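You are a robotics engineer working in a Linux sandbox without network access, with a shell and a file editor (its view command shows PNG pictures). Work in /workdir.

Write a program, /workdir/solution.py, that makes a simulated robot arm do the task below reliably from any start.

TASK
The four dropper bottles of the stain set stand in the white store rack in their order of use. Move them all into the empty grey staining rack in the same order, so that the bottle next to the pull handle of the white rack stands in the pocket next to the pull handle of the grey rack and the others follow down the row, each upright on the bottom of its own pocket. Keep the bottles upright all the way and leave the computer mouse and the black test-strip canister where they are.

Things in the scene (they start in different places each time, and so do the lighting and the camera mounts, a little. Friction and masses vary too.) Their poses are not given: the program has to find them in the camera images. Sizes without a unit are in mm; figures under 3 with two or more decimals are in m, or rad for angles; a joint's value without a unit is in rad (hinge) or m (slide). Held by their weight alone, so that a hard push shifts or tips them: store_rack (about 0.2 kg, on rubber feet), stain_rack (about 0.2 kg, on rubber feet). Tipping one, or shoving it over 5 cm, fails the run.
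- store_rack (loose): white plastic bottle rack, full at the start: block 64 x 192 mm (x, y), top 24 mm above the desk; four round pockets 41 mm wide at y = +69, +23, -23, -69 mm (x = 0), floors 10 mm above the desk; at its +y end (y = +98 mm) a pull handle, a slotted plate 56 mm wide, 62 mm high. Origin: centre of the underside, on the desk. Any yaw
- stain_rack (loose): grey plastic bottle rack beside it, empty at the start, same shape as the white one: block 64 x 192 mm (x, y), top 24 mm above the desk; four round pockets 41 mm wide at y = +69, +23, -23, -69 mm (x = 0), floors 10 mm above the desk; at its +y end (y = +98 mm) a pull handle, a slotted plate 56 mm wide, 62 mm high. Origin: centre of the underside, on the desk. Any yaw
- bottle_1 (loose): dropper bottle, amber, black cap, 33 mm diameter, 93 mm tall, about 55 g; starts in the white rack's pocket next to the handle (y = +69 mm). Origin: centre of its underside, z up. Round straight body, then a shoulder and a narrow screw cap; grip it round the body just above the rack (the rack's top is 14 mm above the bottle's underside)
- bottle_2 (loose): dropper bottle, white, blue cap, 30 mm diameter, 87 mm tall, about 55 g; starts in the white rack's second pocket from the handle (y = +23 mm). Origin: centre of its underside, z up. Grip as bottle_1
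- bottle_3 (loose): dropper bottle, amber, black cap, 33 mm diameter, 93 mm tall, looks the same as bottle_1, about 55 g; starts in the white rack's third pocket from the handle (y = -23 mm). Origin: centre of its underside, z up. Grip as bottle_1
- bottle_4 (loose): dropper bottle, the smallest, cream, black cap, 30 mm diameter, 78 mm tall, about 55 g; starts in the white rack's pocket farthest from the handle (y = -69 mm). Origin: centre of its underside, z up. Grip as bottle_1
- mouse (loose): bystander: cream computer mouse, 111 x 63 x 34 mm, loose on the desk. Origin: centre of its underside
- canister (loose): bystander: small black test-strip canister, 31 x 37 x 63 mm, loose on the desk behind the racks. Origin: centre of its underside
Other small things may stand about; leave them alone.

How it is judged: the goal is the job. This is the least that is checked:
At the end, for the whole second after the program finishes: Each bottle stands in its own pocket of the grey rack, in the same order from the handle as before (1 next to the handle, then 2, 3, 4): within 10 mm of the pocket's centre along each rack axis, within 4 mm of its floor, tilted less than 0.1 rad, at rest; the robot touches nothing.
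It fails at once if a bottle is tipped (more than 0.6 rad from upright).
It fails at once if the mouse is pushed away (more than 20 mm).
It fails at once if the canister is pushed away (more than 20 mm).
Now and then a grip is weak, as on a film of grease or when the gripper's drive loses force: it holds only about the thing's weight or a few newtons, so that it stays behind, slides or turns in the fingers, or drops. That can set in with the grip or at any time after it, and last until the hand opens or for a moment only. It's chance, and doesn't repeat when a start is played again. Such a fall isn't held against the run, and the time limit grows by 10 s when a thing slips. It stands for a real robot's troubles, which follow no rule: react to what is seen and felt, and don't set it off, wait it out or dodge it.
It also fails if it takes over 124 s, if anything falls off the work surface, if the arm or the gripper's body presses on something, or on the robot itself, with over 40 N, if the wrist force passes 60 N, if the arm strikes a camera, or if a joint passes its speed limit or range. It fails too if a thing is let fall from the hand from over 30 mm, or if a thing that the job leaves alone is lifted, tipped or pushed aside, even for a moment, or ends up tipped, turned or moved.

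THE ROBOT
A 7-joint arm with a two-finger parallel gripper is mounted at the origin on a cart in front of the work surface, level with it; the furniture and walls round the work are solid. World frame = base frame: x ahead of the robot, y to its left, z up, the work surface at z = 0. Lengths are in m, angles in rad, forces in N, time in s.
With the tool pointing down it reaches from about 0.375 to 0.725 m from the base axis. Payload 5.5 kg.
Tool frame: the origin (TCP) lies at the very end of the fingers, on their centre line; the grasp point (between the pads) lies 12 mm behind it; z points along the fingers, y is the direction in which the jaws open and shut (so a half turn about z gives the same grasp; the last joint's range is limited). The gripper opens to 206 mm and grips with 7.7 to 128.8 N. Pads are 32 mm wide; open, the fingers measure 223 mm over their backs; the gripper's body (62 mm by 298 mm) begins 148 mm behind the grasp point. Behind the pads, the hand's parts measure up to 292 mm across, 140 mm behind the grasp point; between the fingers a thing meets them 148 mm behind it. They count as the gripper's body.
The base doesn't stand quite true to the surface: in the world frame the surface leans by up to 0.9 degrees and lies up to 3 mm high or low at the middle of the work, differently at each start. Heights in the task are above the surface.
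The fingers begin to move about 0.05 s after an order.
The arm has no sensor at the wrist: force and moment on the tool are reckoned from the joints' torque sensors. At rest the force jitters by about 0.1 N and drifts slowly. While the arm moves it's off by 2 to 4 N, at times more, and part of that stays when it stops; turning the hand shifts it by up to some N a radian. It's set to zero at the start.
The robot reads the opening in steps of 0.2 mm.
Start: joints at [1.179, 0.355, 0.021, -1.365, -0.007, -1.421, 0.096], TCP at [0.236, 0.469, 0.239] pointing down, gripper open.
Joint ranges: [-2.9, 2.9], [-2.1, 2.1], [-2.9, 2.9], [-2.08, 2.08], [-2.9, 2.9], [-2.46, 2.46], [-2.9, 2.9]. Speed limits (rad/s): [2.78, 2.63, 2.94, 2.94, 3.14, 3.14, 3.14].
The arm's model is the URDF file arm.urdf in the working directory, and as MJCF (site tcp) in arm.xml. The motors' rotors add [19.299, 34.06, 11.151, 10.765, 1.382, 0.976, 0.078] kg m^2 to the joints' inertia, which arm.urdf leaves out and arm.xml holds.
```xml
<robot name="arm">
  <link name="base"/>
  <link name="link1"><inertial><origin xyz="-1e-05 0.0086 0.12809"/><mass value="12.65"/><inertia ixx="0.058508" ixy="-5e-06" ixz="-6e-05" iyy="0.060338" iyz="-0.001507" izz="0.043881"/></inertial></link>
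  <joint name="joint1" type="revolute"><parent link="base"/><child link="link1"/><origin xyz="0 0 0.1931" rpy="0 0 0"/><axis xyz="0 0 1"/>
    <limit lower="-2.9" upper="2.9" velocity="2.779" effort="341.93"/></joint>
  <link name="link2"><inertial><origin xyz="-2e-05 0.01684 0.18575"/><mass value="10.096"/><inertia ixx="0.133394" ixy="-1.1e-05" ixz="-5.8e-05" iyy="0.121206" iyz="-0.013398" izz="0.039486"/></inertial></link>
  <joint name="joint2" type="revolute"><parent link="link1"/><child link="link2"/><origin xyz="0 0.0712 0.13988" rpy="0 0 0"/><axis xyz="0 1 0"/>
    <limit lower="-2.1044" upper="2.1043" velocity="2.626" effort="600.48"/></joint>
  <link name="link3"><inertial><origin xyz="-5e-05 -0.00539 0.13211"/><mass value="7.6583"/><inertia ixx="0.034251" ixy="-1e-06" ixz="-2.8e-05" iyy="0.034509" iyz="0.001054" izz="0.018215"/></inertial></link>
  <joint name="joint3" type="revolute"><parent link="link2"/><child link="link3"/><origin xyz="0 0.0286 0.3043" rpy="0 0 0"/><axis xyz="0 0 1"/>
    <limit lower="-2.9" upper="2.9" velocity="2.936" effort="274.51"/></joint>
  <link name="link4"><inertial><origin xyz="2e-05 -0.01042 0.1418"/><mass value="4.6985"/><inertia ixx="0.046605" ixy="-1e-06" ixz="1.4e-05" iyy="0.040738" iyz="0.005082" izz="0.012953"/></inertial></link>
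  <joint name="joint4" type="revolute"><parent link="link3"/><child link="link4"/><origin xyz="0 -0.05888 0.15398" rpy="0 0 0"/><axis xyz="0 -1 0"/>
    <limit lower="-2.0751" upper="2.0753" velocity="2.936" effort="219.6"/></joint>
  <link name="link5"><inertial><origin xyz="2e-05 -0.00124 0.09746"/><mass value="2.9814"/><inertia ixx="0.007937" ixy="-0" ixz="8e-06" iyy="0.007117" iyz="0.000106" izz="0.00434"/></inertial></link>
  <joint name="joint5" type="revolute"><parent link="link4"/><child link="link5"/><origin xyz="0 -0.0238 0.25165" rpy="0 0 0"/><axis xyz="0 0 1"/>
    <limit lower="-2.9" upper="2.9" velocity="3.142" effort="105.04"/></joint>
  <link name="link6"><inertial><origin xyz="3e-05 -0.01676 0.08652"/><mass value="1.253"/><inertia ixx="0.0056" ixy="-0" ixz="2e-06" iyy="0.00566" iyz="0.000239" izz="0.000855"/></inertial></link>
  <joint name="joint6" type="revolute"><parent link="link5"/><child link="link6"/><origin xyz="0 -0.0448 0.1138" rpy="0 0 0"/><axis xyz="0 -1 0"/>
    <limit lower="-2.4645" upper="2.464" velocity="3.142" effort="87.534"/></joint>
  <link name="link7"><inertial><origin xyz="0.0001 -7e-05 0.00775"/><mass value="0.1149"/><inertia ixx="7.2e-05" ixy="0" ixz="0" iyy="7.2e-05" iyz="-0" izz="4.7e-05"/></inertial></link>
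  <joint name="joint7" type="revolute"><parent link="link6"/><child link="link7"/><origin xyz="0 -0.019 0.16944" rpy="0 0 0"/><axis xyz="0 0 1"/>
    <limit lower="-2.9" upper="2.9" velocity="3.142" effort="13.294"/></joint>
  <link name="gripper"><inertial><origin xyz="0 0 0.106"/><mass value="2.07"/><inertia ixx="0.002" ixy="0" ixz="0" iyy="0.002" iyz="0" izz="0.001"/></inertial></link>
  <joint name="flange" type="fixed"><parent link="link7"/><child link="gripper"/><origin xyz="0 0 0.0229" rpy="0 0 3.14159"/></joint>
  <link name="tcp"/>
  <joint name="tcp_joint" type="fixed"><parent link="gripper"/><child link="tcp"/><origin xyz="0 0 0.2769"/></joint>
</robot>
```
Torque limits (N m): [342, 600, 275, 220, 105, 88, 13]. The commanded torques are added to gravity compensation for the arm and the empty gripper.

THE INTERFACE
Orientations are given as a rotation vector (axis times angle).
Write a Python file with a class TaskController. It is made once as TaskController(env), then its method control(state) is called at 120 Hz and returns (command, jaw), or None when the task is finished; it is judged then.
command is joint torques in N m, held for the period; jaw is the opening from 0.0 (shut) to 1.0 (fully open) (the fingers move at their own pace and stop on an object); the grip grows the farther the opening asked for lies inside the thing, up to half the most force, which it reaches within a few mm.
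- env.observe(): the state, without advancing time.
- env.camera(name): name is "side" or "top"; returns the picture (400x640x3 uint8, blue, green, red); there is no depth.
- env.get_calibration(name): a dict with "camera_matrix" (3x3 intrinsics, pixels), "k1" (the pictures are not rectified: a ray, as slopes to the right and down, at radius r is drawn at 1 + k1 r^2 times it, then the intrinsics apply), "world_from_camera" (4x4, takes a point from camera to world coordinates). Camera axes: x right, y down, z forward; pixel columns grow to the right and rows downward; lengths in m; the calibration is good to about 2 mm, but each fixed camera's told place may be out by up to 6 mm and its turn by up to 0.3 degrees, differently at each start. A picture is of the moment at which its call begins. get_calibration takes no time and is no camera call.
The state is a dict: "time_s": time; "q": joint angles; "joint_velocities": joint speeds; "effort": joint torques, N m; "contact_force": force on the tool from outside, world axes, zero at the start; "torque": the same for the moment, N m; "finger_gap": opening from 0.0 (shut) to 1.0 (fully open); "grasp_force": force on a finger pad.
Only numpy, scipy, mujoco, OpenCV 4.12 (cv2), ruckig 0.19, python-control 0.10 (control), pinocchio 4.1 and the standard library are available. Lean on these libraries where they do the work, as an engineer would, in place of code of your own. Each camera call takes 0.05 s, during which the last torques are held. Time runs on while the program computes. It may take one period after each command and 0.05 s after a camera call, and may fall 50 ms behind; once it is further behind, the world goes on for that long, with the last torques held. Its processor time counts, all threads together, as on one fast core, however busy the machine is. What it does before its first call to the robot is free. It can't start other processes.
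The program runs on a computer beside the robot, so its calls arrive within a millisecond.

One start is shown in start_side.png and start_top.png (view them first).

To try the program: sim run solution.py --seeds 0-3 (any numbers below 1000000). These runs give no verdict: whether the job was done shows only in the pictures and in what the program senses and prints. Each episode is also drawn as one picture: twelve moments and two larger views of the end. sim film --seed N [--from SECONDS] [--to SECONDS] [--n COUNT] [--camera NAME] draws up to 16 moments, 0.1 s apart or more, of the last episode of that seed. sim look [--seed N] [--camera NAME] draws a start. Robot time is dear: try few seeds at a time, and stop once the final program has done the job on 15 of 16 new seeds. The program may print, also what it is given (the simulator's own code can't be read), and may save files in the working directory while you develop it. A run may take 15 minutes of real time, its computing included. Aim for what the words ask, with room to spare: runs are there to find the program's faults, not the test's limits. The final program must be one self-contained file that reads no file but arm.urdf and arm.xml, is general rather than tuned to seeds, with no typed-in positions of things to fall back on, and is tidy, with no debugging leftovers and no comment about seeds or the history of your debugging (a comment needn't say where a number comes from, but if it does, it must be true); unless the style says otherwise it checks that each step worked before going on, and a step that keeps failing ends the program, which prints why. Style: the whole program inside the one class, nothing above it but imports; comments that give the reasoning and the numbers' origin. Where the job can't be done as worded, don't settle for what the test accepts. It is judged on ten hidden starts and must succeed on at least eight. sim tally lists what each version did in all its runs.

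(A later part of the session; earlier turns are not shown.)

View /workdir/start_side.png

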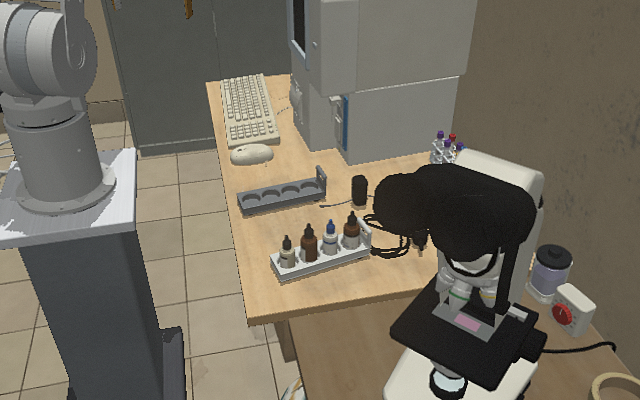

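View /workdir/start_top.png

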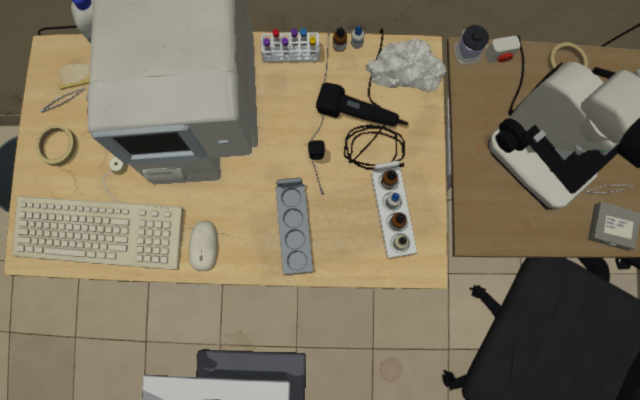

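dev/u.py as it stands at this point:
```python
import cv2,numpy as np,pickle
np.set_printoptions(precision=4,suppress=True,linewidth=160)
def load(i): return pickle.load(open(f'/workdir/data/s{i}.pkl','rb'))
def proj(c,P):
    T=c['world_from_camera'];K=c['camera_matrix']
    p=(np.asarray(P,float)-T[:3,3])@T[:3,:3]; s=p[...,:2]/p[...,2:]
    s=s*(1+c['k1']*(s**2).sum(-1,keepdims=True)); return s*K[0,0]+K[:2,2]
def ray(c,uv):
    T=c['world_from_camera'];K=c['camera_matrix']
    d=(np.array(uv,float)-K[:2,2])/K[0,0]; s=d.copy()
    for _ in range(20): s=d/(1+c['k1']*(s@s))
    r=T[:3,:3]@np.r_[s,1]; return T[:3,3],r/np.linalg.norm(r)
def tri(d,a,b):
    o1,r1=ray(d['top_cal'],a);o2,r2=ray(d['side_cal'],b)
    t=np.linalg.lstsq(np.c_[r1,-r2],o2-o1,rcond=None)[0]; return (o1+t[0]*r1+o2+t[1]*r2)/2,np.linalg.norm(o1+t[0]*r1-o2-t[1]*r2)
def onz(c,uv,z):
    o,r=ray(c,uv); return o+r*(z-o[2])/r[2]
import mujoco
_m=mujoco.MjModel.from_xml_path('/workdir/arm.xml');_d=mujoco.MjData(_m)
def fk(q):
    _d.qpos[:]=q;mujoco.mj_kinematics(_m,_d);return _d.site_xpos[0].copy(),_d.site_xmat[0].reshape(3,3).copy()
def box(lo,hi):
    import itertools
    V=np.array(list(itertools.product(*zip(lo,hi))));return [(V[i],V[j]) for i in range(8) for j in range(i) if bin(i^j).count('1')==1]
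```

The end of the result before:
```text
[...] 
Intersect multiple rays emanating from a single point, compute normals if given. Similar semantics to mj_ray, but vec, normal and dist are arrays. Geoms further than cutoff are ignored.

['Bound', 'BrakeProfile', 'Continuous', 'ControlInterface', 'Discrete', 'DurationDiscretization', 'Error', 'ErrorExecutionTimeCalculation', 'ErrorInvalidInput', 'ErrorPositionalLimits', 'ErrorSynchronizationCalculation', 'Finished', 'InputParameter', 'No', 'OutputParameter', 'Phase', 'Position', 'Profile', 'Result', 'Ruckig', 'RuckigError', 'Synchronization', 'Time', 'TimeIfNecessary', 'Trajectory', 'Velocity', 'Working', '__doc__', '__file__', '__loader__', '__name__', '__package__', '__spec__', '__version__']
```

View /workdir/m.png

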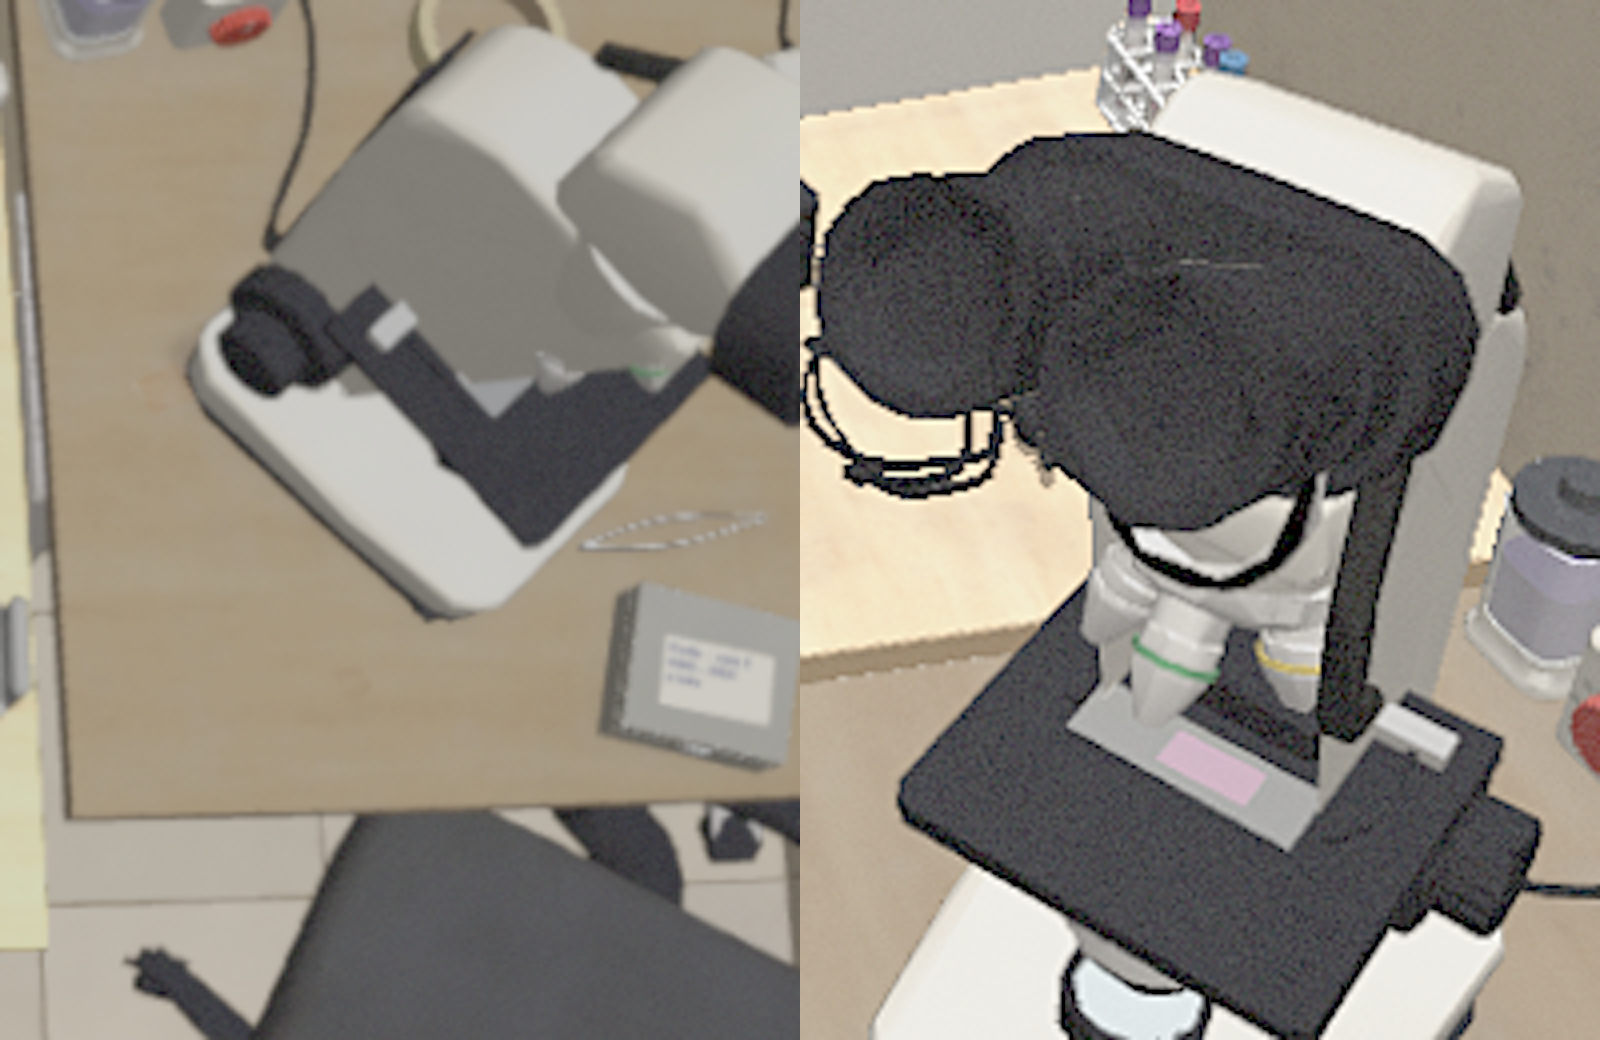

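```bash
cd /workdir/dev; python3 -c "
from u import *
d=load(5)
T=lambda x,y:(440+x/4,40+y/4);S=lambda x,y:(370+(x-800)/4,140+y/4)
print(tri(d,T(530,545),S(905,790)))
print(tri(d,T(495,415),S(1070,720)))
print(tri(d,T(648,372),S(1180,662)))
print(tri(d,T(560,185),S(1165,110)))
for z in(.2,.3,.4,.45): print(z,onz(d['side_cal'],S(820,300),z),onz(d['top_cal'],T(715,350),z),onz(d['top_cal'],T(400,110),z),onz(d['top_cal'],T(560,185),z))
"
```

```text
(array([ 0.538 , -0.7251,  0.1634]), np.float64(0.004992261832304225))
(array([ 0.6036, -0.7107,  0.17  ]), np.float64(0.003349861441808002))
(array([ 0.6081, -0.7624,  0.248 ]), np.float64(0.013655462809424094))
(array([ 0.6369, -0.6587,  0.3928]), np.float64(0.007261700784163202))
0.2 [ 0.5723 -0.4906  0.2   ] [ 0.6272 -0.8235  0.2   ] [ 0.7553 -0.6666  0.2   ] [ 0.7153 -0.7489  0.2   ]
0.3 [ 0.5337 -0.6178  0.3   ] [ 0.5962 -0.7709  0.3   ] [ 0.7132 -0.6276  0.3   ] [ 0.6766 -0.7028  0.3   ]
0.4 [ 0.4951 -0.745   0.4   ] [ 0.5651 -0.7183  0.4   ] [ 0.671  -0.5886  0.4   ] [ 0.638  -0.6566  0.4   ]
0.45 [ 0.4758 -0.8086  0.45  ] [ 0.5496 -0.692   0.45  ] [ 0.6499 -0.5691  0.45  ] [ 0.6186 -0.6335  0.45  ]
```

```bash
cd /workdir; cat > solution.py <<'E'
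import functools
import itertools

import cv2
import mujoco
import numpy as np
import ruckig
from scipy.interpolate import CubicSpline
from scipy.optimize import least_squares


class TaskController:
    """Moves four dropper bottles from the white rack to the same pockets of the grey rack.

    A pocket leaves a bottle only 4 mm of play, and the cameras as told can be over 10 mm
    out. So the hand is first shown to both cameras, and cameras, desk, racks and bottles
    are fitted together to the outlines in the pictures. Then, bottle by bottle: plan, grip,
    carry, set down by touch, move out of view and look whether it worked.

    A "pose" is (x, y, z, yaw, tilt) of the grasp point in the desk's frame, which is the
    world frame but for the desk's slight lean. Tilt is about the jaw axis, so the pads stay
    upright. Steps that take time are generators that yield once per control period.
    """

    class Stop(Exception):
        """The job can't go on; the message says why."""

    # From the task.
    POCKET_Y = (0.069, 0.023, -0.023, -0.069)
    POCKET_RADIUS = 0.0205
    RACK_TOP = 0.024
    POCKET_FLOOR = 0.010
    FULL_GAP = 0.206
    TIP_TO_GRASP = 0.012
    PAD_HALF_WIDTH = 0.016
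    REACH = (0.375, 0.725)
    PERIOD = 1 / 120
    RADIUS = (0.0165, 0.015, 0.0165, 0.015)
    HEIGHT = (0.093, 0.087, 0.093, 0.078)

    # The rest of each bottle's profile, measured in the cameras' pictures.
    SHOULDER = (0.052, 0.048, 0.052, 0.0415)
    NECK = (0.061, 0.056, 0.061, 0.0486)
    CAP_TOP = (0.077, 0.0726, 0.077, 0.0637)
    CAP_RADIUS = (0.0096, 0.0082, 0.0096, 0.008)

    # Keep-out zones (footprint, height) for the fixed furniture that the 298 mm wide hand
    # could reach: the analyser and the microscope, triangulated from both cameras and
    # widened by about 10 mm.
    FURNITURE = (
        (((0.580, -0.101), (0.555, 0.22), (0.95, 0.25), (0.95, -0.075)), 0.43),
        (((0.43, -0.76), (0.52, -0.68), (0.655, -0.57), (0.9, -0.57), (0.9, -1.0),
          (0.43, -1.0)), 0.48),
    )

    # Hand poses shown to the cameras. They spread over the work in place and height, which
    # separates a camera's shift from its turn, and one end of the hand shows past the wrist.
    SHOW_POSES = ((0.42, -0.16, 0.14, 0.0, 0.0), (0.44, -0.27, 0.33, -0.5, 0.0),
                  (0.55, -0.36, 0.14, -0.3, 0.0), (0.42, -0.36, 0.14, -1.4, 0.0))
    PARK = (0.40, 0.08, 0.16)  # here the arm hides neither rack from either camera
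    TRAVEL_Z = 0.135           # fingertips 20 mm over the tallest bottle in a rack

    # Limits of (speed, acceleration, jerk), for travel in m and for turning in rad.
    FREE = ((0.45, 1.2, 7.0), (1.5, 4.0, 25.0))
    NEAR = ((0.13, 0.6, 5.0), (1.0, 3.0, 20.0))
    LOWER = ((0.03, 0.3, 4.0), (1.0, 3.0, 20.0))
    TOUCH = ((0.012, 0.2, 4.0), (1.0, 3.0, 20.0))

    # Joint friction (N m, and N m s/rad), fitted to logged free moves. Joint 3 never moves.
    DRY_FRICTION = np.array([18.0, 32.0, 0.0, 9.9, 5.1, 4.9, 0.51])
    VISCOUS_FRICTION = np.array([12.1, 23.5, 0.0, 5.3, 2.2, 2.3, 0.22])
    TORQUE_LIMIT = np.array([342, 600, 275, 220, 105, 88, 13])
    SPEED_LIMIT = np.array([2.78, 2.63, 2.94, 2.94, 3.14, 3.14, 3.14])
    MOVING_JOINTS = [0, 1, 3, 4, 5, 6]

    OPEN_EXTRA = 0.012   # 6 mm beside the bottle on either side
    SQUEEZE = 0.003      # how far inside the bottle the jaws are asked to go
    TOUCH_FORCE = 6.0    # above the 2 to 4 N by which the reading is off in motion
    TRIES = 4            # per bottle

    CAMERAS = ("top", "side")
    RACKS = ("white", "grey")
    BOTTLES = (0, 1, 2, 3)

    def __init__(self, env):
        cv2.setNumThreads(1)  # all threads count as computing time
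        self.arm = mujoco.MjModel.from_xml_path("arm.xml")
        self.arm.opt.gravity[:] = 0  # the robot adds gravity compensation itself
        self.dynamics = mujoco.MjData(self.arm)
        self.kinematics = mujoco.MjData(self.arm)
        self.parts = self.model_parts()
        self.build_scene()

        self.env = env
        self.told = {name: env.get_calibration(name) for name in self.CAMERAS}
        # All that is fitted: each camera's error (shift, turn), the desk (height, lean about
        # x and y) and, once found, each rack (x, y, yaw) and bottle's underside (x, y, z).
        self.est = {"top": np.zeros(6), "side": np.zeros(6), "desk": np.zeros(3)}
        self.state = env.observe()
        self.q_ref = np.array(self.state["q"])
        self.v_ref, self.a_ref, self.integral = np.zeros((3, 7))
        self.gap_ref = self.FULL_GAP
        self.resting = False
        rot, tcp = self.forward(self.q_ref)
        self.pose = np.r_[tcp - self.TIP_TO_GRASP * rot[:, 2], np.arctan2(rot[1, 0], rot[0, 0]), 0]
        self.steps = self.job()

    def control(self, state):
        self.state = state
        try:
            next(self.steps)
        except StopIteration:
            return None
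        except self.Stop as reason:
            print(f"Stopped at {state['time_s']:.1f} s: {reason}")
            return None
        return self.torque(), self.gap_ref / self.FULL_GAP

    # ------------------------------------------------------------------ the job

    def job(self):
        yield from self.survey()
        tries = [0] * 4
        while todo := [i for i in self.BOTTLES if not self.is_home(i)]:
            yield from self.rest()
            # A bottle that can't be reached yet may become free once a neighbour has gone.
            plan = next(filter(None, map(self.plan_transfer, todo)), None)
            if plan is None:
                raise self.Stop(f"no clear way to move bottle {todo[0] + 1}")
            i = plan[0]
            if tries[i] == self.TRIES:
                raise self.Stop(f"bottle {i + 1} is not in its pocket after {tries[i]} tries")
            tries[i] += 1
            left_at = yield from self.transfer(*plan)
            yield from self.withdraw()
            yield from self.look(i, left_at)
        print("Seen: all four bottles stand in their pockets of the grey rack.")

    def survey(self):
        """Correct the cameras by the hand's outline and find the racks and bottles."""
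        scene_views = yield from self.take_views()
        hand_views = []
        self.gap_ref = 2 * self.RADIUS[0] + self.OPEN_EXTRA
        for k, pose in enumerate(self.SHOW_POSES):
            way = [np.r_[self.PARK, 0.3, 0]] if k == 0 else []
            yield from self.follow([(p, self.FREE) for p in way + [np.array(pose)]])
            hand_views += yield from self.take_views()

        # Half the stated bounds (6 mm, 0.3 degrees) serve as standard deviations.
        cameras = {name: [0.003] * 3 + [0.0026] * 3 for name in self.CAMERAS}
        hand = [(view, ("hand", "left", "right")) for view in hand_views]
        for name in self.CAMERAS:
            self.aim_camera(name, [item for item in hand if item[0]["camera"] == name])
        self.fit(hand, cameras, (3, 2))
        for view, things in hand:
            if self.agreement([view], things) < 0.3:
                raise self.Stop(f"the {view['camera']} camera doesn't show the hand where it is")

        self.find_racks(scene_views)
        things = {"desk": [0.01, 0.008, 0.008]}  # 0.9 degrees of lean is 0.016 rad
        things.update({rack: [0.01, 0.01, 0.1] for rack in self.RACKS})
        things.update({i: [0.004, 0.004, 0.0003] for i in self.BOTTLES})
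        scene = [(view, self.RACKS + self.BOTTLES) for view in scene_views]
        self.fit(scene, things, (4, 2))
        self.fit(hand + scene, {**cameras, **things}, (2, 1.5))
        self.check_racks(scene_views)
        for i in self.BOTTLES:
            if not self.is_seen(scene_views, i):
                raise self.Stop(f"bottle {i + 1} is not seen in the white rack")
        self.map_clutter(scene_views[0])

    def transfer(self, i, approach, carry, place):
        """Try once to move bottle i to its pocket. Returns where (x, y) the hand left it."""
        width = 2 * self.RADIUS[i]
        yield from self.set_gap(width + self.OPEN_EXTRA)
        yield from self.follow([(pose, self.FREE) for pose in approach[:-1]])
        if not (yield from self.follow([(approach[-1], self.NEAR)], self.feels(2))):
            print(f"Bottle {i + 1}: the fingers met something on the way down.")
        elif not (yield from self.grip(width)):
            print(f"Bottle {i + 1}: no firm grip.")
        else:
            held_gap = self.gap()

            def lost():
                # The jaws close in once the shoulder has slid past the fingertips.
                return self.gap() < held_gap - 0.0012

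            if (yield from self.follow([(pose, self.NEAR) for pose in carry], lost)):
                yield from self.set_down(i, place, lost)
            if lost():
                print(f"Bottle {i + 1} slipped out of the fingers.")
                yield from self.wait(0.3)  # it comes to rest with the fingers still round it
        yield from self.set_gap(width + self.OPEN_EXTRA)
        return self.pose[:2].copy()

    def grip(self, width):
        """Close on the bottle; true if the opening fits its body and the pads press on it."""
        for _ in range(2):
            yield from self.set_gap(width - self.SQUEEZE)
            if abs(self.gap() - width) < 0.002 and self.state["grasp_force"] > 5:
                return True
            yield from self.set_gap(width + self.OPEN_EXTRA)
        return False

    def set_down(self, i, place, lost):
        """Lower the bottle until it stands on the pocket's floor."""
        yield from self.lower_to(place, lost)
        early = self.pose[2] - place[2]
        if lost() or early < 0.009:  # the rim is 14 mm up, so it is past the rim
            return
        # Either it stands on the rim, or it has slid down in the fingers and is on the floor.
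        # Only in the first case does it go deeper after a step aside.
        print(f"Bottle {i + 1} touched down {1000 * early:.0f} mm early; feeling for the pocket.")
        for turn, step in ((0, 1), (np.pi, 1), (np.pi / 2, 1), (-np.pi / 2, 1), (0, 0)):
            angle = place[3] + turn
            aside = place + 0.0035 * step * np.array([np.cos(angle), np.sin(angle), 0, 0, 0])
            above = self.pose[2] + 0.002
            yield from self.follow([(self.at_height(pose, above), self.NEAR)
                                    for pose in (self.pose, aside)])
            yield from self.lower_to(aside, lost, self.TOUCH)
            if lost() or self.pose[2] - place[2] < early - 0.007:
                return

    def lower_to(self, place, lost, limits=LOWER):
        """Go down until the hand feels support, at most 2.5 mm past the expected floor."""
        yield from self.wait(0.1)
        touched = self.feels(1)
        yield from self.follow([(self.at_height(place, place[2] + 0.003), limits),
                                (self.at_height(place, place[2] - 0.0025), self.TOUCH)],
                               lambda: touched() or lost())

    def withdraw(self):
        """Rise straight up and go where both cameras see the racks."""
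        above = self.at_height(self.pose, max(self.pose[2], self.TRAVEL_Z))
        yield from self.follow([(above, self.NEAR)])
        yield from self.rest()
        self.place_things(without=self.BOTTLES)  # all are below the fingertips now
        for yaw in (np.clip(above[3], -2.4, 2.4), 0.0):
            if way := self.route(above, np.r_[self.PARK, yaw, 0], self.gap_ref):
                yield from self.follow([(pose, self.FREE) for pose in way])
                return
        raise self.Stop("no clear way out of the cameras' view")

    def look(self, moved, left_at):
        """Measure racks and bottles afresh after an attempt on bottle `moved`."""
        views = yield from self.take_views()
        self.est[moved] = np.r_[left_at, self.support_height(left_at)]
        self.fit([(view, self.RACKS) for view in views],
                 {rack: [0.005, 0.005, 0.05] for rack in self.RACKS}, (4, 2, 1.5))
        self.check_racks(views)
        for i in sorted(self.BOTTLES, key=lambda i: i == moved):
            expected = self.est[i].copy()
            self.fit_bottle(views, i)
            if not self.is_seen(views, i):
                self.search_bottle(views, i, expected)

    def pocket(self, rack, i):
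        x, y, yaw = self.est[rack]
        return np.array([x - self.POCKET_Y[i] * np.sin(yaw), y + self.POCKET_Y[i] * np.cos(yaw),
                         self.POCKET_FLOOR])

    def support_height(self, xy):
        """Height of what a bottle at xy stands on: pocket floor, rack top or desk."""
        for rack in self.RACKS:
            if any(np.linalg.norm(self.pocket(rack, i)[:2] - xy) < 0.008 for i in self.BOTTLES):
                return self.POCKET_FLOOR
            x, y, yaw = self.est[rack]
            local = self.rotation(0, 0, -yaw)[:2, :2] @ (xy - (x, y))
            if np.all(np.abs(local) < (0.034, 0.098)):
                return self.RACK_TOP
        return 0.0

    def is_home(self, i):
        """Within the pocket's play (plus 1.5 mm for the measurement) and on its floor."""
        off = self.est[i] - self.pocket("grey", i)
        play = self.POCKET_RADIUS - self.RADIUS[i]
        return np.linalg.norm(off[:2]) < play + 0.0015 and abs(off[2]) < 0.004

    # ------------------------------------------------------------------ shapes

    @staticmethod
    def block(xs, ys, zs):
        return np.array(list(itertools.product(xs, ys, zs)), float)

    @staticmethod
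    def lathe(*profile):
        """Corners of a round solid about z, from (radius, height) pairs."""
        angle = np.arange(24) * np.pi / 12
        return np.vstack([np.c_[r * np.cos(angle), r * np.sin(angle), np.full(24, z)]
                          for r, z in profile])

    def model_parts(self):
        """Each thing as convex parts: (corners, cameras in which the outline is fitted).

        Sizes that the task doesn't give were measured in the pictures.
        """
        block, lathe, both = self.block, self.lathe, self.CAMERAS
        parts = {
            "hand": [(block((-0.0306, 0.0306), (-0.1483, 0.1483), (-0.277, -0.167)), both),
                     (lathe((0.035, -0.277), (0.045, -0.415)), ()),
                     (lathe((0.11, -0.415), (0.11, -0.53)), ())],
            "forearm": [(lathe((0.08, -0.25), (0.08, 0.19)), ()),
                        (block((-0.06, 0.06), (-0.12, 0.075), (0.05, 0.18)), ())],
            "load": [(lathe((max(self.RADIUS), 0), (max(self.RADIUS), 0.09)), ())],
            "furniture": [(np.array([(*xy, z) for xy in footprint for z in (0, top)]), ())
                          for footprint, top in self.FURNITURE],
        }
        for name, side in (("left", 1), ("right", -1)):
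            tip = np.vstack([block((-0.0157, 0.0157), (0.0014 * side, back * side), (z,))
                             for z, back in ((0, 0.0083), (-0.07, 0.011))])
            parts[name] = [(tip, ("side",)),
                           (block((-0.019, 0.019), (0, 0.016 * side), (-0.07, -0.167)), ()),
                           (block((-0.025, 0.025), (0, 0.045 * side), (-0.15, -0.167)), ())]
        for rack in self.RACKS:
            parts[rack] = [(block((-0.032, 0.032), (-0.096, 0.096), (0.004, self.RACK_TOP)), both),
                           (block((-0.027, 0.027), (0.0946, 0.1014), (0.004, 0.0615)), both)]
        for i in self.BOTTLES:
            r, cap, top = self.RADIUS[i], self.CAP_RADIUS[i], self.CAP_TOP[i]
            parts[i] = [(lathe((r, 0), (r, self.SHOULDER[i]), (cap + 0.002, self.NECK[i])), both),
                        (lathe((cap, self.NECK[i]), (cap, top), (0.003, top + 0.006)), both),
                        (lathe((0.003, top), (0.0025, self.HEIGHT[i])), ("side",))]
        return parts

    def build_scene(self):
        """A MuJoCo model of the parts, asked only for distances and lines of sight."""
        meshes, bodies = [], []
        for name, parts in self.parts.items():
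            moving = name in ("hand", "left", "right", "load")
            obstacle = not moving and name != "forearm"
            geoms = ""
            for corners, _ in parts:
                mesh = f"mesh{len(meshes)}"
                meshes.append(f'<mesh name="{mesh}" vertex="{" ".join(map(str, corners.flat))}"/>')
                geoms += (f'<geom type="mesh" mesh="{mesh}" margin="{0.01 * moving}" '
                          f'contype="{moving:d}" conaffinity="{obstacle:d}"/>')
            bodies.append(f"<body><freejoint/>{geoms}</body>")
        self.scene = mujoco.MjModel.from_xml_string(
            f'<mujoco><option><flag multiccd="disable"/></option><asset>{"".join(meshes)}</asset>'
            f'<worldbody>{"".join(bodies)}</worldbody></mujoco>')
        self.scene_data = mujoco.MjData(self.scene)
        self.slot = dict(zip(self.parts, self.scene_data.qpos.reshape(-1, 7)))
        for name in self.parts:
            self.put(name, None)

    def put(self, name, frame):
        """Set a thing of the scene to a frame (rotation, position); None takes it away."""
        if frame is None:
            self.slot[name][:3] = 0, 0, -5 - 2 * list(self.parts).index(name)
        else:
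            self.slot[name][:3] = frame[1]
            mujoco.mju_mat2Quat(self.slot[name][3:], frame[0].ravel())

    def place_things(self, without=()):
        for name in self.RACKS + self.BOTTLES:
            self.put(name, self.frame(name) if name in self.est and name not in without else None)
        self.put("furniture", self.on_desk(np.eye(3), np.zeros(3)))

    @staticmethod
    def rotation(*vector):
        return cv2.Rodrigues(np.array(vector, float))[0]

    def on_desk(self, rot, position):
        """World frame of something given in the desk's frame."""
        height, lean_x, lean_y = self.est["desk"]
        lean = self.rotation(lean_x, lean_y, 0)
        return lean @ rot, position @ lean.T + (0, 0, height)

    def frame(self, name):
        if name in self.RACKS:
            x, y, yaw = self.est[name]
            return self.on_desk(self.rotation(0, 0, yaw), np.array([x, y, 0]))
        return self.on_desk(np.eye(3), self.est[name])

    def tool_frame(self, pose):
        cy, sy, ct, st = np.cos(pose[3]), np.sin(pose[3]), np.cos(pose[4]), np.sin(pose[4])
        rot = np.array([[cy * ct, sy, -cy * st], [sy * ct, -cy, -sy * st], [-st, 0, -ct]])
        return self.on_desk(rot, pose[:3] + self.TIP_TO_GRASP * rot[:, 2])

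    @staticmethod
    def hand_frames(rot, tcp, gap):
        half = gap / 2 * rot[:, 1]
        return {"hand": (rot, tcp), "left": (rot, tcp + half), "right": (rot, tcp - half)}

    # ------------------------------------------------------------------ vision

    def take_views(self):
        """A picture from each camera (top first), with where the hand was in it."""
        yield from self.wait(0.1)
        yield from self.rest()
        frames = self.hand_frames(*self.forward(self.state["q"]), self.gap())
        link = self.kinematics.body("link5")
        frames["forearm"] = link.xmat.reshape(3, 3).copy(), link.xpos.copy()
        # A slight blur makes edge positions smooth to a fraction of a pixel.
        return [{"camera": name, "frames": frames,
                 "image": cv2.GaussianBlur(self.env.camera(name).astype(np.float32), (0, 0), 0.7)}
                for name in self.CAMERAS]

    def camera_frame(self, name):
        told, error = np.asarray(self.told[name]["world_from_camera"]), self.est[name]
        return self.rotation(*error[3:]) @ told[:3, :3], told[:3, 3] + error[:3]

    def project(self, name, points):
        rot, eye = self.camera_frame(name)
        local = (points - eye) @ rot
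        slope = local[..., :2] / local[..., 2:]
        slope *= 1 + self.told[name]["k1"] * np.sum(slope ** 2, -1, keepdims=True)
        matrix = np.asarray(self.told[name]["camera_matrix"])
        return slope * np.diag(matrix)[:2] + matrix[:2, 2]

    def plan_view(self, view, xs, ys, z):
        """The picture redrawn on a grid (rows x, columns y) at height z over the desk."""
        grid = np.stack(np.broadcast_arrays(xs[:, None], ys, z), -1)
        pixels = self.project(view["camera"], self.on_desk(np.eye(3), grid)[1]).astype(np.float32)
        return cv2.remap(view["image"], pixels, None, cv2.INTER_LINEAR)

    @staticmethod
    def greyness(image):
        """0 on the wooden desk, lit or shaded (blue about 0.6 of red and green), 1 on grey."""
        ratio = image[..., 0] / (image[..., 1:].mean(-1) + 1)
        return np.clip((ratio - 0.72) / 0.16, 0, 1)

    def outlines(self, view, things, reach):
        """Yields, for each part of the things, its visible outline and the edges across it.

        That is: the thing, the points in its own frame, their pixels, their outward normals
        and the edge strength at steps of a quarter pixel from -reach to +reach along these.
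        """
        camera = view["camera"]
        self.place_things(without=("furniture",))
        for name in ("furniture", "load"):
            self.put(name, None)
        for name, frame in view["frames"].items():
            self.put(name, frame)
        mujoco.mj_kinematics(self.scene, self.scene_data)
        mujoco.mj_comPos(self.scene, self.scene_data)
        axes, eye = self.camera_frame(camera)
        for name in things:
            rot, origin = view["frames"].get(name) or self.frame(name)
            for corners, cameras in self.parts[name]:
                if camera not in cameras:
                    continue
                # A convex part's outline is the hull of its corners; sample it every 2 pixels.
                pixels = self.project(camera, corners @ rot.T + origin)
                a = cv2.convexHull(pixels.astype(np.float32), returnPoints=False)[:, 0]
                b = np.roll(a, -1)
                side = pixels[b] - pixels[a]
                length = np.linalg.norm(side, axis=1)
                ends = np.cumsum(length)
                along = np.arange(0.5, ends[-1], 2)
                k = np.searchsorted(ends, along)
                share = ((ends[k] - along) / length[k])[:, None]
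                points = corners[a[k]] * share + corners[b[k]] * (1 - share)
                normals = np.c_[side[k, 1], -side[k, 0]] / length[k, None]

                # Cast a ray just outside each point. Racks count only against the bare desk.
                world = points @ rot.T + origin
                rays = world + 0.003 * normals @ axes[:, :2].T - eye
                distance = np.linalg.norm(rays, axis=1)
                hit, geom = np.zeros(len(rays)), np.zeros(len(rays), np.int32)
                mujoco.mj_multiRay(self.scene, self.scene_data, eye,
                                   (rays / distance[:, None]).ravel(), None, True, -1,
                                   geom, hit, None, len(rays), 3.0)
                seen = (geom < 0) | ((hit > distance + 0.006) & (name not in self.RACKS))
                pixels = self.project(camera, world)
                seen &= np.all((pixels > 15) & (pixels < (625, 385)), axis=1)
                if not seen.any():
                    continue

                steps = np.arange(-reach - 0.5, reach + 0.6, 0.25)[:, None]
                across = (pixels[seen, None] + normals[seen, None] * steps).astype(np.float32)
                colour = cv2.remap(view["image"], across, None, cv2.INTER_CUBIC)
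                change = colour[:, 4:] - colour[:, :-4]
                if name in self.RACKS:
                    # Grey to yellow only: a rack's own shaded faces don't make such an edge.
                    strength = 2 * np.maximum(change @ np.float32([-1, 0.5, 0.5]), 0)
                else:
                    strength = np.linalg.norm(change, axis=2)
                yield name, points[seen], pixels[seen], normals[seen], strength

    def agreement(self, views, things):
        """From 0 to 1: how much of the things' outline lies on edges in the pictures."""
        found = [strength.max(1) for view in views
                 for *_, strength in self.outlines(view, things, 0.5)]
        return np.minimum(np.concatenate(found) / 20, 1).mean() if found else 0.0

    def aim_camera(self, name, items):
        """Turn a camera by the picture shift, up to 10 pixels, that best matches the hand."""
        shifts = self.block(np.arange(-10, 11), np.arange(-10, 11), (0,))[:, :2]
        score = 0
        for view, things in items:
            for *_, normals, strength in self.outlines(view, things, 15):
                index = np.rint(4 * (shifts @ normals.T + 15)).astype(int)
                score += np.sqrt(strength)[np.arange(len(normals)), index].sum(1)
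        right, down = shifts[np.argmax(score)] / self.told[name]["camera_matrix"][0][0]
        self.est[name][3:] += self.camera_frame(name)[0] @ (down, -right, 0)

    def fit(self, items, spreads, reaches):
        """Adjust the estimates named in `spreads` until the outlines lie on the edges.

        `items` pairs each view with the things to match in it. `spreads` holds the standard
        deviations expected of each estimate: about zero for cameras and desk, about the
        present value for things. Edges are sought anew for each of `reaches` (pixels).
        """
        names = list(spreads)
        spread = np.concatenate([spreads[name] for name in names])
        centre = np.concatenate([self.est[name] * (name in self.parts) for name in names])
        cuts = np.cumsum([len(spreads[name]) for name in names])[:-1]

        def adopt(x):
            self.est.update(zip(names, np.split(centre + x * spread, cuts)))

        def residuals(x, groups):
            adopt(x)
            miss = [np.zeros(0)]
            for (camera, name), (points, edges, normals) in groups.items():
                if name is not None:
                    rot, origin = self.frame(name)
                    points = points @ rot.T + origin
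                miss.append(np.sum((self.project(camera, points) - edges) * normals, 1))
            miss = np.concatenate(miss)
            # Cauchy loss at half a pixel, so that shadows and cables have little say.
            return np.r_[np.sign(miss) * 0.5 * np.sqrt(np.log1p((miss / 0.5) ** 2)), x]

        x = (np.concatenate([self.est[name] for name in names]) - centre) / spread
        for reach in reaches:
            groups = {}
            for view, things in items:
                for name, points, pixels, normals, strength in self.outlines(view, things, reach):
                    peak = np.clip(strength.argmax(1), 1, strength.shape[1] - 2)
                    low, mid, high = (strength[np.arange(len(peak)), peak + k] for k in (-1, 0, 1))
                    good = (mid >= np.maximum(low, high)) & (mid > 8)  # well over the noise
                    vertex = 0.5 * (low - high) / np.minimum(low - 2 * mid + high, -1e-6)
                    edges = pixels + normals * ((peak + vertex) / 4 - reach)[:, None]
                    if name in view["frames"]:  # the hand's place is known from the joints
                        rot, origin = view["frames"][name]
                        name, points = None, points @ rot.T + origin
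                    groups.setdefault((view["camera"], name), []).append(
                        (points[good], edges[good], normals[good]))
            groups = {key: [np.vstack(column) for column in zip(*rows)]
                      for key, rows in groups.items()}
            x = least_squares(residuals, x, args=(groups,), max_nfev=5).x
            adopt(x)

    def find_racks(self, views):
        """First estimates of racks and bottles, good to a few mm."""
        cell = 0.003
        xs, ys = np.arange(0.2, 0.85, cell), np.arange(-0.8, 0.8, cell)
        image = self.plan_view(views[0], xs, ys, self.RACK_TOP)
        grey = self.greyness(image) * (image.mean(-1) > 40)  # black things aren't racks
        # A rack is a 64 x 196 mm rectangle, grey inside its border and with desk round it.
        a, b = np.meshgrid(*[np.arange(-41, 42) * cell] * 2, indexing="ij")
        yaws = np.arange(0, np.pi, np.pi / 45)
        score = []
        for yaw in yaws:
            outside = np.maximum(np.abs(a * np.cos(yaw) + b * np.sin(yaw)) - 0.032,
                                 np.abs(b * np.cos(yaw) - a * np.sin(yaw)) - 0.098)
            inner, outer = np.abs(outside + 0.006) < 0.006, np.abs(outside - 0.007) < 0.005
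            score.append(cv2.filter2D(grey, -1, inner / inner.sum() - outer / outer.sum()))
        score = np.array(score)
        radius = np.hypot(xs[:, None], ys)
        score[:, (radius < self.REACH[0]) | (radius > self.REACH[1])] = 0
        found = []
        for _ in self.RACKS:
            k, row, column = np.unravel_index(score.argmax(), score.shape)
            if score[k, row, column] < 0.6:
                raise self.Stop("can't find both racks in the top picture")
            found.append([np.array([xs[row], ys[column], yaws[k] + turn]) for turn in (0, np.pi)])
            score[:, np.hypot(xs[:, None] - xs[row], ys - ys[column]) < 0.06] = 0

        # The blue cap, second from the handle, tells the white rack and which way it points.
        def blueness(choice):
            self.est["white"] = found[choice[0]][choice[1]]
            x, y, _ = self.pocket("white", 1)
            span = np.linspace(-0.008, 0.008, 9)
            patch = self.plan_view(views[0], x + span, y + span, self.POCKET_FLOOR + self.CAP_TOP[1])
            return np.max(patch[..., 0] - patch[..., 2])

        white, way = max(itertools.product((0, 1), (0, 1)), key=blueness)
        if blueness((white, way)) < 25:
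            raise self.Stop("can't see the blue cap in either rack")
        self.est.update({i: self.pocket("white", i) for i in self.BOTTLES})

        # The grey rack's handle is at the end where it makes the outline fit better.
        trials = []
        for guess in found[1 - white]:
            self.est["grey"] = guess
            self.fit([(view, self.RACKS) for view in views],
                     {"desk": [0.01, 0.008, 0.008], "grey": [0.01, 0.01, 0.1],
                      "white": [0.01, 0.01, 0.1]}, (4, 2))
            trials.append((self.agreement(views, ("grey",)), dict(self.est)))
        self.est = max(trials, key=lambda trial: trial[0])[1]
        self.est.update({i: self.pocket("white", i) for i in self.BOTTLES})

    def check_racks(self, views):
        for rack in self.RACKS:
            if self.agreement(views, (rack,)) < 0.6:
                raise self.Stop(f"the {rack} rack's outline doesn't match the pictures")

    def fit_bottle(self, views, i):
        self.fit([(view, (i,)) for view in views], {i: [0.005, 0.005, 0.003]}, (3, 2, 1.5))

    def is_seen(self, views, i):
        """Does bottle i stand where it is thought to, by its outline and its dark cap?"""
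        return self.agreement(views, (i,)) > 0.65 and self.cap_contrast(
            views[0], i, self.est[i][:1], self.est[i][1:2], self.est[i][2]).item() > 0

    def cap_contrast(self, view, i, xs, ys, z):
        """For each grid point, how much darker a cap is than its surround if bottle i is there.

        Black and blue caps are both dark in the red channel.
        """
        rim = self.lathe((0.013, 0))[::3]
        level = z + self.CAP_TOP[i] - 0.005
        red = [self.plan_view(view, xs + x, ys + y, level)[..., 2] for x, y, _ in [*rim, *rim / 3]]
        return np.median(red[:8], 0) / (np.max(red[8:], 0) + 1) - 1.25

    def search_bottle(self, views, i, near):
        """Find a bottle that is not where it was left, by trying the cap-like spots round there."""
        span = np.arange(-0.1, 0.1, 0.002)
        xs, ys = near[0] + span, near[1] + span
        trials = []
        for z in (0.0, self.POCKET_FLOOR, self.RACK_TOP):
            contrast = self.cap_contrast(views[0], i, xs, ys, z)
            peaks = (contrast > 0) & (contrast == cv2.dilate(contrast, np.ones((9, 9))))
            for row, column in np.argwhere(peaks):
                self.est[i] = np.array([xs[row], ys[column], z])
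                if all(np.linalg.norm(self.est[i][:2] - self.est[j][:2]) > 0.025
                       for j in self.BOTTLES if j != i):
                    self.fit_bottle(views, i)
                    if self.is_seen(views, i):
                        trials.append((self.agreement(views, (i,)), self.est[i]))
        if not trials:
            raise self.Stop(f"bottle {i + 1} is not seen standing upright anywhere near")
        self.est[i] = max(trials, key=lambda trial: trial[0])[1]

    def map_clutter(self, view):
        """Distance from each spot to all that isn't bare desk or rack: mouse, canister, edge."""
        cell = 0.002
        xs, ys = np.arange(0.2, 0.85, cell), np.arange(-0.8, 0.8, cell)
        clutter = self.greyness(self.plan_view(view, xs, ys, 0.0)) > 0.1
        for rack in self.RACKS:
            x, y, yaw = self.est[rack]
            a, b = xs[:, None] - x, ys - y
            clutter &= ((np.abs(a * np.cos(yaw) + b * np.sin(yaw)) > 0.05)
                        | (np.abs(b * np.cos(yaw) - a * np.sin(yaw)) > 0.12))
        # Cables, thinner than 14 mm, lie far below a carried bottle.
        clutter = cv2.morphologyEx(clutter.astype(np.uint8), cv2.MORPH_OPEN, np.ones((7, 7)))
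        room = cell * cv2.distanceTransform(1 - clutter, cv2.DIST_L2, 5)
        self.room_at = lambda p: room[int((p[0] - xs[0]) / cell), int((p[1] - ys[0]) / cell)]

    # ------------------------------------------------------------------ planning

    @staticmethod
    def at_height(pose, z):
        return np.r_[pose[:2], z, pose[3:]]

    def clearance(self, pose, gap, hang=None):
        """Distance, up to 10 mm, from the hand to the scene; with `hang`, also from a bottle
        whose underside is that far below the grasp point."""
        for name, frame in self.hand_frames(*self.tool_frame(pose), gap).items():
            self.put(name, frame)
        self.put("load", hang and self.on_desk(np.eye(3), pose[:3] - (0, 0, hang)))
        mujoco.mj_kinematics(self.scene, self.scene_data)
        mujoco.mj_collision(self.scene, self.scene_data)
        return self.scene_data.contact.dist.min(initial=0.01)

    def reachable(self, pose):
        """Inside the joint ranges, and clear of the straight wrist (joint 6 at zero)."""
        bearing = np.arctan2(pose[1], pose[0])
        guess = np.array([bearing, 0.5, self.q_ref[2], -1.7, 0, -1.0, bearing - pose[3]])
        q = self.inverse(pose, guess)
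        return q is not None and q[5] < -0.35 and self.in_range(q, 0.03)

    def route(self, start, goal, gap, hang=None):
        """The shortest clear way found from start to goal (left out: start), or None.

        It may have one corner near each end, which is enough to leave a row sideways and
        to get the hand's long body round the analyser.
        """
        need = min(0.005, *(self.clearance(pose, gap, hang) - 0.0005 for pose in (start, goal)))
        room = min(0.045, *(self.room_at(pose) - 0.004 for pose in (start, goal))) if hang else 0
        if need < 0.002:
            return None
        nodes = []
        for end, other in ((start, goal), (goal, start)):
            nodes.append([end])
            for radius, k, share in itertools.product((0.045, 0.085), range(12), (0, 0.5)):
                angle = end[3] + k * np.pi / 6
                nodes[-1].append(end + np.r_[radius * np.cos(angle), radius * np.sin(angle), 0,
                                             share * (other - end)[3:]])
        heads, tails = np.array(nodes)
        lever = np.array([1, 1, 1, 0.155, 0.3])  # travel of the hand's corners per m or rad

        def clear(a, b):
            count = int(np.abs((b - a) * lever).sum() / 0.006) + 2
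            # Golden-ratio order spreads the first samples out, so a clash shows early.
            shares = np.argsort(np.arange(count) * 0.618 % 1) / (count - 1)
            poses = a + shares[:, None] * (b - a)
            return (all(self.clearance(pose, gap, hang) >= need
                        and (not hang or self.room_at(pose) >= room) for pose in poses)
                    and all(self.reachable(pose) for pose in np.linspace(a, b, 4)))

        def cost(step):  # each leg also costs 30 mm, for slowing down at its end
            length = np.linalg.norm(step * (1, 1, 1, 0.1, 0.1), axis=-1)
            return length + 0.03 * (length > 0)

        head_clear = functools.cache(lambda h: h == 0 or clear(start, heads[h]))
        tail_clear = functools.cache(lambda t: t == 0 or clear(tails[t], goal))
        total = cost(heads - start)[:, None] + cost(heads[:, None] - tails) + cost(tails - goal)
        for index in np.argsort(total, axis=None)[:800]:
            h, t = divmod(index, len(tails))
            if head_clear(h) and tail_clear(t) and clear(heads[h], tails[t]):
                return [heads[h]] * int(h > 0) + [tails[t]] * int(t > 0) + [goal]
        return None

    def plan_transfer(self, i):
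        """(i, way down to the bottle, way of carrying it, pose that seats it), or None."""
        self.place_things(without=(i,))
        source = np.r_[self.est[i][:2], self.support_height(self.est[i][:2])]
        target = self.pocket("grey", i)
        held_gap = 2 * self.RADIUS[i]
        open_gap = held_gap + self.OPEN_EXTRA
        # The fingertips stay 10 mm over the rack; a little less for a bottle on the desk, so
        # that enough of its body is between the pads.
        tips = np.clip(self.RACK_TOP + 0.010 - source[2], 0.024, 0.031)

        # The bottle is round, so the yaw may differ at the two ends, but not the tilt. Tilt
        # is the way past the analyser where handle or neighbours leave no choice of yaw.
        options = []
        for tilt in (0, 0.12, -0.12, 0.24, -0.24, 0.36, -0.36):
            grip = tips + self.TIP_TO_GRASP * np.cos(tilt) + self.PAD_HALF_WIDTH * abs(np.sin(tilt))
            ends = []
            for spot in (source, target):
                ends.append([])
                for yaw in np.arctan2(spot[1], spot[0]) + np.arange(-2.5, 2.55, 0.1):
                    pose = np.r_[spot + (0, 0, grip), yaw, tilt]
                    clearance = self.clearance(pose, open_gap)
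                    if clearance > 0.003:  # each mm short of 8 weighs as much as 0.5 rad of turn
                        ends[-1].append((500 * max(0.008 - clearance, 0), pose))
            options += [(a + b + abs(place[3] - pick[3]) + 0.2 * abs(pick[3] - self.pose[3])
                         + 6 * abs(tilt), pick, place)
                        for (a, pick), (b, place) in itertools.product(*ends)]
        options.sort(key=lambda option: option[0])

        usable = functools.cache(lambda *pose: all(
            self.reachable(self.at_height(np.array(pose), z)) for z in (pose[2], self.TRAVEL_Z)))
        chosen = []
        for _, pick, place in options:
            if (all(np.abs(np.r_[pick - a, place - b]).max() > 0.21 for a, b in chosen)
                    and usable(*pick) and usable(*place)):
                chosen.append((pick, place))
                if len(chosen) == 4:
                    break

        # A bottle can slide unfelt until its shoulder passes the fingertips. It is carried
        # just so high that it would still clear the racks by 6 mm: should it drop, it mostly
        # lands upright. Only if no such way exists does it go over the other bottles.
        hang = self.SHOULDER[i] + self.TIP_TO_GRASP
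        for underside in (self.RACK_TOP, self.POCKET_FLOOR + max(self.HEIGHT)):
            z = underside + 0.006 + hang
            for pick, place in chosen:
                lifted, above = self.at_height(pick, z), self.at_height(pick, self.TRAVEL_Z)
                carry = self.route(lifted, self.at_height(place, z), held_gap, hang)
                approach = carry and self.route(self.pose, above, open_gap)
                if approach:
                    return i, approach + [pick], [lifted] + carry, place
        return None

    # ------------------------------------------------------------------ motion

    def forward(self, q):
        self.kinematics.qpos[:] = q
        mujoco.mj_kinematics(self.arm, self.kinematics)
        return self.kinematics.site_xmat[0].reshape(3, 3).copy(), self.kinematics.site_xpos[0].copy()

    def inverse(self, pose, q):
        """Joint angles for a pose by Newton's method from q, or None. Joint 3 stays put, so
        a pose always has the same posture."""
        goal_rot, goal = self.tool_frame(pose)
        q, jacobian = q.copy(), np.zeros((6, 7))
        for _ in range(12):
            rot, tcp = self.forward(q)
            error = np.concatenate([goal - tcp, cv2.Rodrigues(goal_rot @ rot.T)[0][:, 0]])
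            mujoco.mj_comPos(self.arm, self.kinematics)
            mujoco.mj_jacSite(self.arm, self.kinematics, jacobian[:3], jacobian[3:], 0)
            step = np.linalg.solve(jacobian[:, self.MOVING_JOINTS], error)
            size = np.abs(step).max()
            q[self.MOVING_JOINTS] += step / max(1, 2 * size)
            if size < 1e-3:
                return q
        return None

    def in_range(self, q, margin):
        low, high = self.arm.jnt_range.T
        return np.all((q > low + margin) & (q < high - margin))

    def timed_path(self, legs):
        """Times and poses along straight, jerk-limited legs given as (end pose, limits).

        Each leg begins shortly before the last has ended, which rounds corners by about 2 mm.
        """
        timed, begin, end, start = [], 0.0, 0.0, self.pose
        for goal, (travel, turn) in legs:
            step = goal - start
            limit = np.minimum(np.divide(travel, np.linalg.norm(step[:3]) + 1e-4),
                               np.divide(turn, np.linalg.norm(step[3:] * (1, 2.5)) + 1e-4))
            request, profile = ruckig.InputParameter(1), ruckig.Trajectory(1)
            request.current_position, request.target_position = [0.0], [1.0]
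            request.max_velocity, request.max_acceleration, request.max_jerk = limit[:, None].tolist()
            ruckig.Ruckig(1).calculate(request, profile)
            timed.append((begin, profile, step))
            end = max(end, begin + profile.duration)
            begin, start = end - min(0.25, 0.1 * profile.duration + 0.03, profile.duration), goal
        times = np.linspace(0, end, max(int(end * 30), 8))
        poses = [self.pose + sum(step * profile.at_time(np.clip(t - begin, 0, profile.duration))[0][0]
                                 for begin, profile, step in timed) for t in times]
        return times, np.array(poses)

    def follow(self, legs, alarm=lambda: False):
        """Move along the legs. If `alarm` goes off, brake along the path and return False."""
        times, poses = self.timed_path(legs)
        joints = [self.q_ref]
        for pose in poses:
            joints.append(self.inverse(pose, joints[-1]))
            if joints[-1] is None or not self.in_range(joints[-1], 0.01):
                raise self.Stop("the planned way leaves the arm's range")
        joints = np.array(joints[1:])
        # Fade out any step at the start, such as a new estimate of the desk's lean makes.
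        fade = 0.5 + 0.5 * np.cos(np.pi * np.minimum(times / min(times[-1], 0.5), 1))
        joints += fade[:, None] * (self.q_ref - joints[0])
        speed = np.abs(np.gradient(joints, times, axis=0)) / self.SPEED_LIMIT
        times = times * max(1, speed.max() / 0.7)
        spline = CubicSpline(times, joints, bc_type="clamped")
        path = CubicSpline(times, poses, bc_type="clamped")

        self.resting = False
        yield  # lets the clock catch up with the computing
        t, rate, brake = 0.0, 1.0, 0.0
        while t < times[-1] and rate > 0:
            self.q_ref, velocity = spline(t), spline(t, 1)
            self.v_ref = rate * velocity
            self.a_ref = rate ** 2 * spline(t, 2) - brake * velocity
            before = self.state["time_s"]
            yield
            passed = self.state["time_s"] - before
            t = min(t + rate * passed, times[-1])
            rate -= brake * passed
            if not brake and alarm():
                # Stop at 1.5 m/s^2, but over three periods at least.
                brake = 1 / max(np.linalg.norm(path(t, 1) * (1, 1, 1, 0.1, 0.1)) / 1.5, 3 * self.PERIOD)
        self.q_ref, self.pose = spline(t), path(t)
        self.v_ref, self.a_ref = np.zeros((2, 7))
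        return not brake

    def feels(self, factor):
        """An alarm for an upward push on the hand of `factor` times the touch force."""
        baseline = self.state["contact_force"][2]
        return lambda: self.state["contact_force"][2] - baseline > factor * self.TOUCH_FORCE

    def gap(self):
        return self.state["finger_gap"] * self.FULL_GAP

    def set_gap(self, gap):
        """Order an opening and wait until the fingers have reached it or stopped."""
        self.gap_ref, self.resting = gap, False
        recent = []
        while abs(self.gap() - gap) > 0.0005 and len(recent) < 2 / self.PERIOD:
            recent.append(self.gap())
            if len(recent) > 24 and np.ptp(recent[-12:]) < 0.0003:
                break
            yield

    def wait(self, duration):
        end = self.state["time_s"] + duration
        while self.state["time_s"] < end:
            yield

    def rest(self):
        """Send zero torque, to be held through camera calls and long computing: gravity is
        compensated, and friction keeps the arm still."""
        self.resting = True
        yield

    def torque(self):
        """Computed torque with friction fed forward and a slow, bounded integral."""
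        if self.resting:
            self.integral[:] = 0
            return np.zeros(7)
        q, v = np.asarray(self.state["q"]), np.asarray(self.state["joint_velocities"])
        error = self.q_ref - q
        bandwidth = 32.0  # rad/s, well under the 120 Hz control rate
        self.integral = np.clip(self.integral + 4 * error * self.PERIOD, -0.002, 0.002)
        self.dynamics.qpos[:], self.dynamics.qvel[:] = q, self.v_ref
        self.dynamics.qacc[:] = (self.a_ref + bandwidth ** 2 * (error + self.integral)
                                 + 1.8 * bandwidth * (self.v_ref - v))
        mujoco.mj_inverse(self.arm, self.dynamics)
        # The error joins the wanted speed so that friction is also overcome at a standstill.
        friction = (0.9 * self.DRY_FRICTION * np.tanh((self.v_ref + 8 * error) / 0.004)
                    + self.VISCOUS_FRICTION * self.v_ref)
        return np.clip(self.dynamics.qfrc_inverse + friction, -self.TORQUE_LIMIT, self.TORQUE_LIMIT)
E
cat > dev/off.py <<'E'
import sys;sys.path.insert(0,'/workdir');import os;os.chdir('/workdir')
from u import *
import time
from solution import TaskController as TC
class Env:
    def __init__(s,d): s.d=d
    def get_calibration(s,n): return s.d[n+'_cal']
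    def observe(s): return s.d['state']
    def camera(s,n): return s.d[n]
def views_of(c,d):
    c.env=Env(d);c.state=d['state']
    c.wait=lambda t: iter(())
    g=c.take_views()
    try:
        while 1: next(g)
    except StopIteration as e: return e.value
E
cat > dev/t1.py <<'E'
from off import *
for s in range(12):
    d=load(s);c=TC(Env(d));V=views_of(c,d);t=time.time()
    fit=c.fit;ag=c.agreement;log=[]
    def agree(v,th): r=ag(v,th);log.append(round(float(r),2));return r
    c.agreement=agree
    c.find_racks(V);t1=time.time()-t
    cams={n:[.003]*3+[.0026]*3 for n in c.CAMERAS}
    th={"desk":[.01,.008,.008],**{r:[.01,.01,.1] for r in c.RACKS},**{i:[.004,.004,.0003] for i in range(4)}}
    c.fit([(v,c.RACKS+c.BOTTLES) for v in V],{**cams,**th},(4,3,2,1.5));t2=time.time()-t
    c.check_racks(V);[c.is_seen(V,i) for i in range(4)]
    cap=[round(c.cap_contrast(V[0],i,c.est[i][:1],c.est[i][1:2],.01).item(),2) for i in range(4)]
    print(s,log,cap,c.est['grey'],'%.2f %.2f'%(t1,t2));log.clear()
    c.map_clutter(V[0]);c.pose=np.r_[c.PARK,0,0];c.q_ref=d['state']['q']
    for i in range(4):
        t=time.time();p=c.plan_transfer(i);t=time.time()-t
        print('   ',i,'%.2fs'%t,p and (len(p[1]),len(p[2]),p[1][-1].round(2),p[3].round(2),p[2][0][2].round(3)))
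        c.est[i]=c.pocket('grey',i)
        if s<3:
          old=c.est[i].copy();c.fit_bottle(V,i);print('      false',ag(V,(i,)),c.is_seen(V,i));c.est[i]=old
E
cd dev; OPENBLAS_NUM_THREADS=1 python3 t1.py
```

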